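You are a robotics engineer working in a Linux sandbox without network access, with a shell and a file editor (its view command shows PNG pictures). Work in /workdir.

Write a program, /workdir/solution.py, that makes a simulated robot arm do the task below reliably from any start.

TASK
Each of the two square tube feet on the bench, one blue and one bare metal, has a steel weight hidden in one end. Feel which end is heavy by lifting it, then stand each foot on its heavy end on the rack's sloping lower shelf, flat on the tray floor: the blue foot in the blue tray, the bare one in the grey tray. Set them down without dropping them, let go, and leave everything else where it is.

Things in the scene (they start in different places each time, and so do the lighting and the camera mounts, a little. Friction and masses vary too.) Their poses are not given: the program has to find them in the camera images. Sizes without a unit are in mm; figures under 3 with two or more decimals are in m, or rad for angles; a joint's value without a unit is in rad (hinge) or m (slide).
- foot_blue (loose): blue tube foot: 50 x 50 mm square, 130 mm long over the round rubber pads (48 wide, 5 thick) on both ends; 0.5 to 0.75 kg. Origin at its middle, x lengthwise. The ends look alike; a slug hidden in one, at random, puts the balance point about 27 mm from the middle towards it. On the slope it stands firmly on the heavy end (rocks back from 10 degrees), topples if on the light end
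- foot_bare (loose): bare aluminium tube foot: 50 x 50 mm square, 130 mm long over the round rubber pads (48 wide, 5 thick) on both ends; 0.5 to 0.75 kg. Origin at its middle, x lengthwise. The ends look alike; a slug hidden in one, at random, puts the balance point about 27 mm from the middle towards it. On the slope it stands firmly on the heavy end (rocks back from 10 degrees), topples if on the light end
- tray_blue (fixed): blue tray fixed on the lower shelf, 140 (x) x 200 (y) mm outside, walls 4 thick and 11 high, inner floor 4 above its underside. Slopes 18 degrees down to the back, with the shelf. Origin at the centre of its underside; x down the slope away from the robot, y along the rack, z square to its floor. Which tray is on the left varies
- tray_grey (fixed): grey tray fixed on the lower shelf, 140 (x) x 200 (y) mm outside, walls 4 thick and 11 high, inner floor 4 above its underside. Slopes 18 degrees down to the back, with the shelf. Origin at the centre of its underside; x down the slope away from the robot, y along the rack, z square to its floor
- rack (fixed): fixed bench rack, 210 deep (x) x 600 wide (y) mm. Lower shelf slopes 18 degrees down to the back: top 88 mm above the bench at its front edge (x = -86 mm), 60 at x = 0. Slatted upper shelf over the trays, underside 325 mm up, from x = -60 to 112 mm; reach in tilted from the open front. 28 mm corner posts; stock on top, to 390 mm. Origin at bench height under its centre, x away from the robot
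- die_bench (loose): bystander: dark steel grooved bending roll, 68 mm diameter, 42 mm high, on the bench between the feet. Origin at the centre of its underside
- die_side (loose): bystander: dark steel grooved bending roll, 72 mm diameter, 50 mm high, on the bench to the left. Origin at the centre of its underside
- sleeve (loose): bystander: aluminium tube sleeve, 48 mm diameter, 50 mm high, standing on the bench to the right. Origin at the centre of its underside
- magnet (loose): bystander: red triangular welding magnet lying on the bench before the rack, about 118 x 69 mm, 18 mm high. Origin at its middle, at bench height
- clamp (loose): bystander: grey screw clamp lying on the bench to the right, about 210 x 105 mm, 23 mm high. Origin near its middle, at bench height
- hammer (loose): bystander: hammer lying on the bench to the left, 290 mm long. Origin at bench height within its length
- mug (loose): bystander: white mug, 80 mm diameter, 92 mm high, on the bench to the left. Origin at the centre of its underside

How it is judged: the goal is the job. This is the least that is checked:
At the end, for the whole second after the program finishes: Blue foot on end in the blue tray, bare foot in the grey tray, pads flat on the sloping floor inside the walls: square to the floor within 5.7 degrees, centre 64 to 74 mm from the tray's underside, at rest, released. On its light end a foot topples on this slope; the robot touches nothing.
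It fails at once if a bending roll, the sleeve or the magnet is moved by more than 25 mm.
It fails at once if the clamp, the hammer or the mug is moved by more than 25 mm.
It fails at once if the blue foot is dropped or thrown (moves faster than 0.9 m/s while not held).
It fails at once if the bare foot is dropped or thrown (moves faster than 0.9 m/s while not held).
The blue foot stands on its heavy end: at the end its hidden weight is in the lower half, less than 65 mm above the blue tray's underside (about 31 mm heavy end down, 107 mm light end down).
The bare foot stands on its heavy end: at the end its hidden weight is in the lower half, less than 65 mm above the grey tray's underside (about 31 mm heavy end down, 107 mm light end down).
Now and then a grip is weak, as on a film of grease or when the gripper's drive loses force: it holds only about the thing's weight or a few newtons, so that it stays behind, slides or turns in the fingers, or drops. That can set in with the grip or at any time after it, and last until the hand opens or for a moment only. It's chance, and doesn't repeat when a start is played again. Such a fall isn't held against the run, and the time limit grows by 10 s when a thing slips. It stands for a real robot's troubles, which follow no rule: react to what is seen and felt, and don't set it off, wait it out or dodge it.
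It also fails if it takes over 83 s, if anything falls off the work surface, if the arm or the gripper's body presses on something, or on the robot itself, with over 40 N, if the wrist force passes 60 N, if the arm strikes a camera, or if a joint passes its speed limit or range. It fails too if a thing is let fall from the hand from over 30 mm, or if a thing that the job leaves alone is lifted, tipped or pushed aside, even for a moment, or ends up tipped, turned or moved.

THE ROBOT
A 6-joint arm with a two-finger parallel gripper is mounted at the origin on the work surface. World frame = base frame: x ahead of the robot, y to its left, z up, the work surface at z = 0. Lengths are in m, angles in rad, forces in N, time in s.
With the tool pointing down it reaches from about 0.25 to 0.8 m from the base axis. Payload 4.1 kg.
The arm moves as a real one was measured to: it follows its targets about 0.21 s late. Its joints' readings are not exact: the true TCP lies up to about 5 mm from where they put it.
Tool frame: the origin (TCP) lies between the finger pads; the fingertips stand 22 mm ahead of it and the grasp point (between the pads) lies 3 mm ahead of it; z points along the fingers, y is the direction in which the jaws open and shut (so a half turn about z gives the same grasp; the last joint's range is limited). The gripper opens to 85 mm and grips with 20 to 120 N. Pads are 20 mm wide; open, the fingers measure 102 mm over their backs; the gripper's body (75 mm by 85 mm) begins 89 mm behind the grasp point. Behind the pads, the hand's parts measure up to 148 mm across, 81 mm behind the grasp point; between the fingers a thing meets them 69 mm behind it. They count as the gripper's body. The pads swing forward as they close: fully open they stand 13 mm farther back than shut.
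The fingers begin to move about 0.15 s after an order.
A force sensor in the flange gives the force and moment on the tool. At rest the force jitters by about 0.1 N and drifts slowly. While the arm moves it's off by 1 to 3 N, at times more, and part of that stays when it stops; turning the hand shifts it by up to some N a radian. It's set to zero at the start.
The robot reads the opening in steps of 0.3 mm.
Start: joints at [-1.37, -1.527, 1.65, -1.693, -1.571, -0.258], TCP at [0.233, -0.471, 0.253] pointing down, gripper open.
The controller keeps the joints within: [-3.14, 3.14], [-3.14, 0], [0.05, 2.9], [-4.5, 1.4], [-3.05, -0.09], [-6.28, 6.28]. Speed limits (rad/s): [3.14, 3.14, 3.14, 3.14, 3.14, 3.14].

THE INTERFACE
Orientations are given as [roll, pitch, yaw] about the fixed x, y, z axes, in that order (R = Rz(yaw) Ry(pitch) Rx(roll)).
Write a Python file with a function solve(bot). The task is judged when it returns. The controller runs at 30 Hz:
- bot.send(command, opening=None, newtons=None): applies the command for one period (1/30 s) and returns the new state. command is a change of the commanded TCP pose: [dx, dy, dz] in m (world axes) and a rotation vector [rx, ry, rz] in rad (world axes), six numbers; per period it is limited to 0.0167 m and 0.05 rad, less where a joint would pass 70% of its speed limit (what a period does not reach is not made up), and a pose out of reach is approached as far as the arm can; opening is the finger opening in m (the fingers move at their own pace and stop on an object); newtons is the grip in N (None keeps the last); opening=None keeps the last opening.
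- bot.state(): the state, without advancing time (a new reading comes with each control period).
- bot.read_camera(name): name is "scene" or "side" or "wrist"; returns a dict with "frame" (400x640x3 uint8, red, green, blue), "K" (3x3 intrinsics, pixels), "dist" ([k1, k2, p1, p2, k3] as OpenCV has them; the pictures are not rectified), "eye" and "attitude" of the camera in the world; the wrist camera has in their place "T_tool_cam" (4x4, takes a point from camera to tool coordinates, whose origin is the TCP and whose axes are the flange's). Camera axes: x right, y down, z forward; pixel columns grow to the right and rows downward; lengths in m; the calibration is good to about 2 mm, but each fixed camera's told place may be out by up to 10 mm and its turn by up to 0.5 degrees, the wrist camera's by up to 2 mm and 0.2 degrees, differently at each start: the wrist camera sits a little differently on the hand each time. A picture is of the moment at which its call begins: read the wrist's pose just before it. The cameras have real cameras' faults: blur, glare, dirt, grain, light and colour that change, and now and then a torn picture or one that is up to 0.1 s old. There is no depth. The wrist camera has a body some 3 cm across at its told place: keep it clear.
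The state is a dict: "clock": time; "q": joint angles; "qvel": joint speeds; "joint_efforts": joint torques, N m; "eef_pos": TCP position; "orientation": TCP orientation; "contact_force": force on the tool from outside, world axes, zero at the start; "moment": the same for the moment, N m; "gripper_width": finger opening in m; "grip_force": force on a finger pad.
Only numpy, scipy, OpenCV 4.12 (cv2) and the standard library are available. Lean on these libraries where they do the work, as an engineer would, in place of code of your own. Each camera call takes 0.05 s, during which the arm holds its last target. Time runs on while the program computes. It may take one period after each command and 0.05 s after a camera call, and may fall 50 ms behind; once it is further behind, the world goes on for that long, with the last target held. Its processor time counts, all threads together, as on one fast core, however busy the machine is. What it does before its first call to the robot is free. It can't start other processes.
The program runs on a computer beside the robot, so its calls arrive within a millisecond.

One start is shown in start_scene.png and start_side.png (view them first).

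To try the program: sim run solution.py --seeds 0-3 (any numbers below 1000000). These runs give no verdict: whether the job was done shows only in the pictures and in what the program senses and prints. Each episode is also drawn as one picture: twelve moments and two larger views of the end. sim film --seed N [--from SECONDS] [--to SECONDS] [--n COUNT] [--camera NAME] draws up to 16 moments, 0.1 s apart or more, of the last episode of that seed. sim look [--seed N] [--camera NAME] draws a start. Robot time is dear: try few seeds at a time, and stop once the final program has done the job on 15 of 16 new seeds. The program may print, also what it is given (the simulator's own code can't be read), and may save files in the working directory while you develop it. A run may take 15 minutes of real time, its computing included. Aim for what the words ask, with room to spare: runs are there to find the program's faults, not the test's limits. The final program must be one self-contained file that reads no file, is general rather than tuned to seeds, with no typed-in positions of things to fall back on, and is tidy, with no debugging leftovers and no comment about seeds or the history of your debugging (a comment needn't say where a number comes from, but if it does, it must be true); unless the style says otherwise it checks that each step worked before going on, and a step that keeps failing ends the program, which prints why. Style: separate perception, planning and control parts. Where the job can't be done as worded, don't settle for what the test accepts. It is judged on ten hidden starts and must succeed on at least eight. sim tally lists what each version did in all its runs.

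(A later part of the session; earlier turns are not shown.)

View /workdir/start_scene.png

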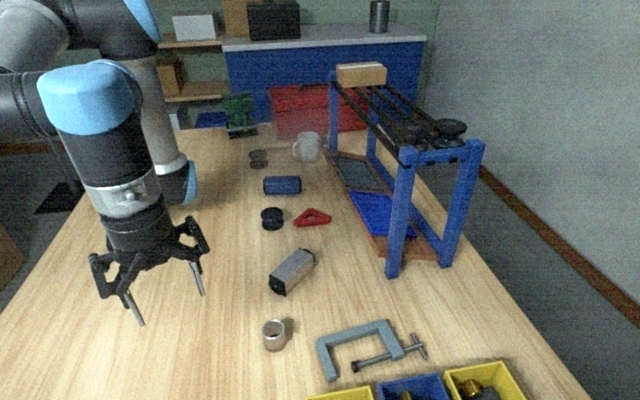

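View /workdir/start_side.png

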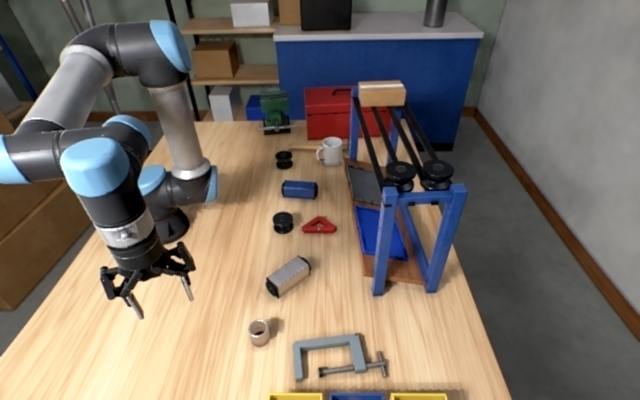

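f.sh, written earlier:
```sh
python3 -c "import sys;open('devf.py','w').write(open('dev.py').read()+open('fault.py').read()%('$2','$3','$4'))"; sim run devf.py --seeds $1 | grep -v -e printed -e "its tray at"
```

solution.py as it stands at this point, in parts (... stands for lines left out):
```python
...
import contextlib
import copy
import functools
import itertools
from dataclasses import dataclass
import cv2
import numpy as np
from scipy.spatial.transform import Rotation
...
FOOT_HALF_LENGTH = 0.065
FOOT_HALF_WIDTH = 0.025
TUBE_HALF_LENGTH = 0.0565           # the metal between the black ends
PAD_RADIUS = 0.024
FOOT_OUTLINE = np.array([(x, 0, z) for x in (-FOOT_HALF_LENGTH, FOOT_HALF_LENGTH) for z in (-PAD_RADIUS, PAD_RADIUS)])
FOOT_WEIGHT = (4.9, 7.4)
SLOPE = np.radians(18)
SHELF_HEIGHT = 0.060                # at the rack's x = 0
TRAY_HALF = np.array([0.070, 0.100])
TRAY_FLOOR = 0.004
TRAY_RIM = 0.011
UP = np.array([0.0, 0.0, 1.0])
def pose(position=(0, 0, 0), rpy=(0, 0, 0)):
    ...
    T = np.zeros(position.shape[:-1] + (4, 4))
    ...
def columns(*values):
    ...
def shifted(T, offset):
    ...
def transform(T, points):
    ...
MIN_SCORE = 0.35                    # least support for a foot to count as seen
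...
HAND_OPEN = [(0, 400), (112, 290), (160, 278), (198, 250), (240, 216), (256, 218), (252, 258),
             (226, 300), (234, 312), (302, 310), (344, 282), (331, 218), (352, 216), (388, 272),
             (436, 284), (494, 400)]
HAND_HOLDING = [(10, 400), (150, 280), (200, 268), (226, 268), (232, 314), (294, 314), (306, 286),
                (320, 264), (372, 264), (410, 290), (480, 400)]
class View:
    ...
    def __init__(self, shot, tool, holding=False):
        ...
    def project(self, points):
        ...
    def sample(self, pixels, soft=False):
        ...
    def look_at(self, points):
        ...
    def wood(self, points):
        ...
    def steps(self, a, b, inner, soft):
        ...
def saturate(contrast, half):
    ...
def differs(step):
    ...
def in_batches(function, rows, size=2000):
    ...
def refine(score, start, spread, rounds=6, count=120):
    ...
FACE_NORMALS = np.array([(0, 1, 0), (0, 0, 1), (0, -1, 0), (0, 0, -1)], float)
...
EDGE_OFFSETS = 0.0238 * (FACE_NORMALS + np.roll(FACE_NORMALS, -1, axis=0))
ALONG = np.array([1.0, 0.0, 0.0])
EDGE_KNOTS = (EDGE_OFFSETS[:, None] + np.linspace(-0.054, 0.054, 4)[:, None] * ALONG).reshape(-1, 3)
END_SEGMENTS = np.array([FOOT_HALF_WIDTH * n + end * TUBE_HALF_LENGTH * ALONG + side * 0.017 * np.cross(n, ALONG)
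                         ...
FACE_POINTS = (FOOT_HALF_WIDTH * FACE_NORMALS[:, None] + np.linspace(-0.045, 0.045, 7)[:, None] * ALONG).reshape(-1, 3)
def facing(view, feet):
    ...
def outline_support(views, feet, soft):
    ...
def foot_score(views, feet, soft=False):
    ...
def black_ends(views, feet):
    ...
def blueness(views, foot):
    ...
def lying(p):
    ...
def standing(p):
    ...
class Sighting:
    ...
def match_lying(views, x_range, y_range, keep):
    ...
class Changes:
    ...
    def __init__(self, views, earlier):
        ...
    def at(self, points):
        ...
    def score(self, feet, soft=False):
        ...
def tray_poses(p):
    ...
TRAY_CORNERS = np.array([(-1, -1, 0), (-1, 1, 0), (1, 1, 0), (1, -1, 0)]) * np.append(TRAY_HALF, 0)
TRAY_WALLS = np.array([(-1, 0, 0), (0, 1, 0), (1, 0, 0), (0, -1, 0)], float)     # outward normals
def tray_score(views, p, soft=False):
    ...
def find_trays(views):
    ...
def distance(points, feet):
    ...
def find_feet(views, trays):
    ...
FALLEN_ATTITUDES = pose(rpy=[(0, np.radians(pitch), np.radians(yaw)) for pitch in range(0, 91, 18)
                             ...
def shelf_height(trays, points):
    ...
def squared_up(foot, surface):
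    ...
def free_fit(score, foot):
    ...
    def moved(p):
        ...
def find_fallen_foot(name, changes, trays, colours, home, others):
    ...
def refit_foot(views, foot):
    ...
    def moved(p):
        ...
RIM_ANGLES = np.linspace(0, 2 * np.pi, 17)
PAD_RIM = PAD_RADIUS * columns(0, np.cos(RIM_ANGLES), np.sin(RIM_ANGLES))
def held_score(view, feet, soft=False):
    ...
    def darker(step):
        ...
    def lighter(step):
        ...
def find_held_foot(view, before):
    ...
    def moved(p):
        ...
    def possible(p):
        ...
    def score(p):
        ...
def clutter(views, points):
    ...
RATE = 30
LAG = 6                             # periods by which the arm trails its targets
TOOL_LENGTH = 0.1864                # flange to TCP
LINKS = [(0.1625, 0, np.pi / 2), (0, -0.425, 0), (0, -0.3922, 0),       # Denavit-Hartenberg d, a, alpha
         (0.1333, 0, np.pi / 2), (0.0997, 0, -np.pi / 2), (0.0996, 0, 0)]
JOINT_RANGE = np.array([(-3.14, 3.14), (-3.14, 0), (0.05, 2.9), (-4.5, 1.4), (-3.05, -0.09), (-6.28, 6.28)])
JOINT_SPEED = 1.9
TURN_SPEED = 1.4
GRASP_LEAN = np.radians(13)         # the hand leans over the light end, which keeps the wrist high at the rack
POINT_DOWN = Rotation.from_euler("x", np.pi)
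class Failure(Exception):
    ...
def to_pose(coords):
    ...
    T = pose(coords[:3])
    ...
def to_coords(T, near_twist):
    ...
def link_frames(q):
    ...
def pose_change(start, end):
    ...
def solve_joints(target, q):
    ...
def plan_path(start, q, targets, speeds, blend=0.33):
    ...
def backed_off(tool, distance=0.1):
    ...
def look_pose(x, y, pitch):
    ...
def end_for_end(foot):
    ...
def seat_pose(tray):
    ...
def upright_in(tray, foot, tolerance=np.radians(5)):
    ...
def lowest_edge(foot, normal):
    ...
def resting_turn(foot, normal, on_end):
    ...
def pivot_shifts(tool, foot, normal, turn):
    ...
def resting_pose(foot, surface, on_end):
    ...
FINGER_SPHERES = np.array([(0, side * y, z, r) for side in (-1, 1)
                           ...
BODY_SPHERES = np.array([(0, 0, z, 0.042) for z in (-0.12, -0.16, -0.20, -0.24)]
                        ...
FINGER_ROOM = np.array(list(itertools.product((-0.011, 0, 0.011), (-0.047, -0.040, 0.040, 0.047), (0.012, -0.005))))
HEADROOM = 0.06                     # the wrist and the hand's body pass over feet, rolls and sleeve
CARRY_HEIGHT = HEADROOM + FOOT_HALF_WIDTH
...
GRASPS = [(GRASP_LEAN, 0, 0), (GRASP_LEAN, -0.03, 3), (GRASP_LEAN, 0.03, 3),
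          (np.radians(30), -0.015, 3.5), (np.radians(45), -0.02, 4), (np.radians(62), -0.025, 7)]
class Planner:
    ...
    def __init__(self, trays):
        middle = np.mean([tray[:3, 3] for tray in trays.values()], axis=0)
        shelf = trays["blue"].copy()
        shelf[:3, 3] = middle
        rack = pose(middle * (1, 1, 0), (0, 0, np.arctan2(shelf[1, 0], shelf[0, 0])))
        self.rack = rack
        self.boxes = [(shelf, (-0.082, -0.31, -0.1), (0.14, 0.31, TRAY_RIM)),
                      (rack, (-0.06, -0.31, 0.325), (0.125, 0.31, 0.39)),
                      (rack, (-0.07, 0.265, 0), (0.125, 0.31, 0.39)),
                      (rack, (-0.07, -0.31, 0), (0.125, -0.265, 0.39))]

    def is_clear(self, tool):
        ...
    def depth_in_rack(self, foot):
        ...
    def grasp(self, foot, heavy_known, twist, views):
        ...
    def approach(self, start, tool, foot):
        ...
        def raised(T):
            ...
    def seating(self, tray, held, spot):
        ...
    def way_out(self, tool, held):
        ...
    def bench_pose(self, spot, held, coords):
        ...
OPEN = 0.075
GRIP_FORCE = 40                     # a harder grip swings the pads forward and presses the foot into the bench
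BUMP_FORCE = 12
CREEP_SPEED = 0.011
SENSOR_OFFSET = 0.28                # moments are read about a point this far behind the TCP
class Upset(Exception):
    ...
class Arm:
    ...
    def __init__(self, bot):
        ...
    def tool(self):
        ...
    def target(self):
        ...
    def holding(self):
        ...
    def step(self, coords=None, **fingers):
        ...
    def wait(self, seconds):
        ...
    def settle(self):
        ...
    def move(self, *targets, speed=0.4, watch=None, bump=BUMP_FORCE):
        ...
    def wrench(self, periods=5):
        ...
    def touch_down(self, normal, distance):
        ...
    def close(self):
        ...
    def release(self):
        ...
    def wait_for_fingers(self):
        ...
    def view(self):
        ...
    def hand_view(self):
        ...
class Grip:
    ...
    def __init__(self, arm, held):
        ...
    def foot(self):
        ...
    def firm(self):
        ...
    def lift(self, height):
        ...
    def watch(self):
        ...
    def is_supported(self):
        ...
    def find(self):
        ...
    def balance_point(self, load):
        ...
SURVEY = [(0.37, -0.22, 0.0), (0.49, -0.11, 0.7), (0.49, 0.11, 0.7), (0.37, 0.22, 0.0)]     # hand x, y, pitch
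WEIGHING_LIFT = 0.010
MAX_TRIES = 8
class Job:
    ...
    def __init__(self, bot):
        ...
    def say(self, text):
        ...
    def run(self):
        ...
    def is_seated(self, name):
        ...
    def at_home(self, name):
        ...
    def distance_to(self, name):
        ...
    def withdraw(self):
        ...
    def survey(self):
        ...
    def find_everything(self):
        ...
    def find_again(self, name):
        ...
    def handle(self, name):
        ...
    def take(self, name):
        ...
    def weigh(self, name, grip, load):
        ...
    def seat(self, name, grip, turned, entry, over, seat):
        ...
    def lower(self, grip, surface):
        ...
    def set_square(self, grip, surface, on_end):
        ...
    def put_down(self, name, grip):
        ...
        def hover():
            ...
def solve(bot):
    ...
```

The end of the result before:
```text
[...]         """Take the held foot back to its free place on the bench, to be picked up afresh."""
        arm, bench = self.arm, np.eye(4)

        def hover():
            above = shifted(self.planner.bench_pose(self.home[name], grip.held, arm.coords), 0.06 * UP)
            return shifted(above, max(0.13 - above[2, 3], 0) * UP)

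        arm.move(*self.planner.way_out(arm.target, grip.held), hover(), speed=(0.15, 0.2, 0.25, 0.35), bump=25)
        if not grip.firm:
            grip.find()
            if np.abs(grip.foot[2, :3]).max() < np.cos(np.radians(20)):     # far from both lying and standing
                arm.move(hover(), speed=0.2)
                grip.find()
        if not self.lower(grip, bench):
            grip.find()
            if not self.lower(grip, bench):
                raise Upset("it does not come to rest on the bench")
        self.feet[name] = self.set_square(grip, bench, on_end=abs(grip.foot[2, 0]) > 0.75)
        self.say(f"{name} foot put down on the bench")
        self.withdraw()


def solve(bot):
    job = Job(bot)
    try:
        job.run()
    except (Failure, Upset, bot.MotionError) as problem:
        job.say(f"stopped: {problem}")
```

```bash
cd /workdir && grep -rn "MotionError" --include=* . 2>/dev/null | grep -v "^Binary" | cut -c1-200 | head; cat t5.py; cat f.sh; cat harness.py; cat ends.py; sim --help 2>&1 | head -30
```

```bash
cd /workdir && sim tally 2>&1 | tail -40; ls | head -80
```

```text
./solution.py:1171:    except (Failure, Upset, bot.MotionError) as problem:
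./harness.py:7:    def __init__(s, bot): s.bot = bot; s.log = []; s.shots = []; s.open = None; s.MotionError = bot.MotionError
./p_task.py:235:    except (Failure, Upset, bot.MotionError) as problem:
./devf.py:1154:    except (Failure, Upset, bot.MotionError) as problem:
./devf.py:1162:    def __init__(s, bot): s.bot = bot; s.log = []; s.shots = []; s.open = None; s.MotionError = bot.MotionError
./dev.py:1159:    except (Failure, Upset, bot.MotionError) as problem:
./dev.py:1167:    def __init__(s, bot): s.bot = bot; s.log = []; s.shots = []; s.open = None; s.MotionError = bot.MotionError
import pickle,sys,time
from solution import *
np.set_printoptions(precision=3,suppress=True)
def V(s): return View(s,pose(s['state']['eef_pos'],s['state']['orientation']))
allims=[]
for a in sys.argv[1:]:
    k,t0,n=a.split(':')
    sh,_=pickle.load(open(f'd/r_{k}.pkl','rb'));first=[V(s) for s in sh[:4]]
    tr=find_trays(first[1:3]);P=Planner(tr);H={k:v[:2,3] for k,v in find_feet(first,tr).items()}
    i=[k for k,s in enumerate(sh) if s['state']['clock']>float(t0)][0];S=sorted(sh[i:i+4],key=lambda s:s['state']['eef_pos'][1]);w=[V(s) for s in S]
    ims=[s['frame'][...,::-1].copy() for s in S];others=[]
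    for n in n.split(','):
        t=time.process_time();f=find_fallen_foot(n,Changes(w,first),tr,{k:blueness(first,v) for k,v in find_feet(first,tr).items()},H[n],others);print(a,n,'%.1f s'%(time.process_time()-t))
        if f is None: print(' none');continue
        others.append(f)
        print(' ',f[:3,3],'axis',f[:3,0],foot_score(w,f[None]),blueness(w,f),Changes(w,first).score(f[None]),upright_in(tr[n],f))
        for im,v in zip(ims,w):
            for e in v.project(transform(f,EDGE_KNOTS)).reshape(4,4,2): cv2.line(im,tuple(e[0].round().astype(int)),tuple(e[3].round().astype(int)),(0,255,0))
        try:
            tool,fr=P.grasp(f,False,0,w);h=np.linalg.inv(tool)@fr;print('  grasp',tool[:3,3],tool[:3,2],h[:3,3],np.degrees(np.arcsin(h[2,0])));r=P.bench_pose((.45,-.22),h,to_coords(tool,0));print('  rest',r[:3,3],r[:3,2],to_coords(r,0)[5],to_coords(tool,0)[5])
        except Failure as e: print(e)
    allims.append(np.hstack([i[:260] for i in ims[:3]]))
cv2.imwrite('m.png',np.vstack(allims))
python3 -c "import sys;open('devf.py','w').write(open('dev.py').read()+open('fault.py').read()%('$2','$3','$4'))"; sim run devf.py --seeds $1 | grep -v -e printed -e "its tray at"

# ---- development harness
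import pickle
np.set_printoptions(precision=4, suppress=True, linewidth=200)
_solve = solve
class _Rec:
    def __init__(s, bot): s.bot = bot; s.log = []; s.shots = []; s.open = None; s.MotionError = bot.MotionError
    def state(s): return s.bot.state()
    def send(s, c, opening=None, newtons=None):
        st = s.bot.send(c, opening=opening, newtons=newtons)
        if opening is not None: s.open = opening
        s.log.append(dict(st, cmd=np.array(c), open=s.open)); return st
    def read_camera(s, n):
        st = s.bot.state(); c = s.bot.read_camera(n); s.shots.append(dict(c, state=st, name=n)); return c
def solve(bot):
    r = _Rec(bot)
    try: _solve(r)
    finally:
        key = int(abs(r.shots[0]['frame'].astype(float).mean()) * 1e4); print('log', key)
        pickle.dump((r.shots, r.log), open('d/r_%d.pkl' % key, 'wb'))
import sys,glob,cv2,numpy as np,os
ims=[]
for s in sys.argv[1:]:
    f=max(glob.glob(f'pics/film_*_{s}.png'),key=os.path.getmtime);i=cv2.imread(f)[675:];i=np.hstack([i[:,:600],i[60:360,820:1120].repeat(3,0).repeat(3,1)[::2,::2]]);i=cv2.resize(i,None,fx=.6,fy=.6,interpolation=cv2.INTER_AREA);cv2.putText(i,s,(5,25),0,.8,(0,255,0),2);ims.append(i)
while len(ims)%3: ims.append(ims[0]*0)
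cv2.imwrite('e.png',np.vstack([np.hstack(ims[i:i+3]) for i in range(0,len(ims),3)]))
usage: sim [-h] {run,look,film,tally} ...

positional arguments:
  {run,look,film,tally}

options:
  -h, --help            show this help message and exit
```

```text
versions 1-4: 14 runs
version 5, dev.py: 6 runs, on seeds 6-11; peak wrist force 33 N, highest fall 138 mm, largest shift of a thing to be left alone 536 mm
version 6, dev.py: 8 runs, on seeds 12-19; peak wrist force 28 N, highest fall 2 mm, largest shift of a thing to be left alone 553 mm
version 7, devf.py: 1 runs, on seeds 20; peak wrist force 22 N, highest fall 43 mm, largest shift of a thing to be left alone 367 mm
version 8, devf.py: 1 runs, on seeds 21; peak wrist force 18 N, highest fall 50 mm, largest shift of a thing to be left alone 590 mm
version 9, devf.py: 1 runs, on seeds 21; peak wrist force 63 N, highest fall 46 mm, largest shift of a thing to be left alone 483 mm
version 10, devf.py: 1 runs, on seeds 22; peak wrist force 28 N, highest fall 42 mm, largest shift of a thing to be left alone 498 mm
version 11, devf.py: 1 runs, on seeds 23; peak wrist force 32 N, highest fall 43 mm, largest shift of a thing to be left alone 483 mm
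version 12, devf.py: 1 runs, on seeds 24; peak wrist force 23 N, highest fall 54 mm, largest shift of a thing to be left alone 528 mm
version 13, devf.py: 1 runs, on seeds 21; peak wrist force 29 N, highest fall 37 mm, largest shift of a thing to be left alone 541 mm
version 14, devf.py: 1 runs, on seeds 24; peak wrist force 23 N, highest fall 55 mm, largest shift of a thing to be left alone 528 mm
version 15, devf.py: 1 runs, on seeds 25; peak wrist force 35 N, highest fall 37 mm, largest shift of a thing to be left alone 482 mm
version 16, devf.py: 1 runs, on seeds 26; peak wrist force 26 N, highest fall 5 mm, largest shift of a thing to be left alone 485 mm
The program as it stands hasn't run.
b.sh
d
dev.py
devf.py
ds.py
e.png
ends.py
f.sh
fault.py
gf.py
gl.py
harness.py
ih.py
k.py
lg.py
m.png
m0.png
m1.png
m2.png
mont.py
new.py
new2.py
o.py
p_ctrl.py
p_head.py
p_perc.py
p_perc2.py
p_plan.py
p_task.py
p_task0.py
pics
probe0.py
probe1.py
sh.py
solution.py
start_scene.png
start_side.png
t1.py
t2.py
t3.py
t4.py
t5.py
t6.py
t7.py
```

```bash
cd /workdir && cat > t8.py <<'E'
import pickle,glob,os,time
from solution import *
def V(s): return View(s,pose(s['state']['eef_pos'],s['state']['orientation']))
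for f in sorted(glob.glob('d/r_*.pkl'),key=os.path.getmtime)[-18:]:
    sh,log=pickle.load(open(f,'rb'));first=[V(s) for s in sh[:4]]
    tr=find_trays(first[1:3]);ft=find_feet(first,tr)
    print(f,time.ctime(os.path.getmtime(f))[11:19],'%.0f s'%log[-1]['clock'],{n:(round(1000*np.linalg.norm(seat_pose(tr[n])[:3,3]-ft[n][:3,3])),round(1000*np.linalg.norm(seat_pose(tr[n])[:2,3]-ft[n][:2,3]))) for n in ft})
E
OPENBLAS_NUM_THREADS=1 python3 t8.py; ls -t pics | head -20
```

```text
d/r_1146909.pkl 07:05:20 83 s {'blue': (312, 293), 'bare': (307, 288)}
d/r_1079315.pkl 07:05:30 83 s {'blue': (312, 294), 'bare': (326, 308)}
d/r_1190457.pkl 07:05:32 49 s {'blue': (313, 296), 'bare': (290, 270)}
d/r_1037329.pkl 07:15:01 27 s {'blue': (402, 387), 'bare': (450, 438)}
d/r_1064816.pkl 07:15:14 33 s {'blue': (443, 430), 'bare': (478, 466)}
d/r_690048.pkl 07:15:16 32 s {'blue': (409, 394), 'bare': (488, 476)}
d/r_1223738.pkl 07:15:17 36 s {'blue': (284, 263), 'bare': (334, 316)}
d/r_1054199.pkl 07:16:14 33 s {'blue': (477, 465), 'bare': (460, 447)}
d/r_732608.pkl 07:16:24 32 s {'blue': (482, 471), 'bare': (418, 404)}
d/r_750375.pkl 07:16:55 43 s {'blue': (327, 309), 'bare': (309, 290)}
d/r_728551.pkl 07:17:02 45 s {'blue': (306, 287), 'bare': (296, 276)}
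d/r_717772.pkl 07:19:30 37 s {'blue': (319, 301), 'bare': (335, 318)}
d/r_680378.pkl 07:25:35 51 s {'blue': (451, 439), 'bare': (457, 445)}
d/r_1483858.pkl 07:28:26 67 s {'blue': (425, 411), 'bare': (458, 446)}
d/r_678398.pkl 07:34:52 66 s {'blue': (451, 438), 'bare': (471, 459)}
d/r_1582208.pkl 07:36:49 72 s {'blue': (488, 476), 'bare': (455, 442)}
d/r_912408.pkl 07:38:45 69 s {'blue': (454, 442), 'bare': (413, 400)}
d/r_1198504.pkl 07:40:01 42 s {'blue': (428, 415), 'bare': (453, 441)}
film_38_26.png
film_37_25.png
film_36_24.png
film_35_21.png
part_1_21.png
film_34_24.png
film_33_23.png
film_32_22.png
film_31_21.png
part_0_20.png
film_30_21.png
film_29_20.png
film_28_19.png
film_28_18.png
film_28_17.png
film_28_16.png
film_28_15.png
film_28_14.png
film_28_13.png
film_28_12.png
```

```bash
cd /workdir && python3 - <<'E'
s=open('solution.py').read()
s=s.replace("except (Failure, Upset, bot.MotionError) as problem:","except (Failure, Upset) as problem:")
s=s.replace("""        rack = pose(middle * (1, 1, 0), (0, 0, np.arctan2(shelf[1, 0], shelf[0, 0])))
        self.rack = rack
""","""        self.rack = pose(middle * (1, 1, 0), (0, 0, np.arctan2(shelf[1, 0], shelf[0, 0])))
""")
s=s.replace("                      (rack, (","                      (self.rack, (")
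open('solution.py','w').write(s)
E
cat > t9.py <<'E'
import pickle,time
from solution import *
def V(s): return View(s,pose(s['state']['eef_pos'],s['state']['orientation']))
sh,log=pickle.load(open('d/r_1198504.pkl','rb'));first=[V(s) for s in sh[:4]]
tr=find_trays(first[1:3]);ft=find_feet(first,tr);P=Planner(tr)
col={k:blueness(first,v) for k,v in ft.items()}
for home in (ft['blue'][:2,3],np.array([.3,0.])):
    t=time.process_time()
    f=find_fallen_foot('blue',Changes(first,first),tr,col,home,[]);print(None if f is None else f[:3,3],ft['blue'][:3,3],time.process_time()-t)
E
OPENBLAS_NUM_THREADS=1 python3 t9.py; OPENBLAS_NUM_THREADS=1 python3 t5.py 1582208:18:blue
```

```text
[ 0.44790518 -0.24111995  0.025     ] [ 0.44792791 -0.24101387  0.025     ] 0.3361475180000002
None [ 0.44792791 -0.24101387  0.025     ] 0.10723777300000004
1582208:18:blue blue 5.8 s
  [0.561 0.037 0.025] axis [ 0.994 -0.107 -0.   ] [0.696] 0.545189979007093 [0.987] False
  grasp [0.561 0.037 0.03 ] [ 0.224 -0.024 -0.974] [-0.001 -0.     0.005] 13.000000000000005
  rest [ 0.45 -0.22  0.03] [ 0.225 -0.    -0.974] -2.692047112936125e-16 -0.10747453556086056
```

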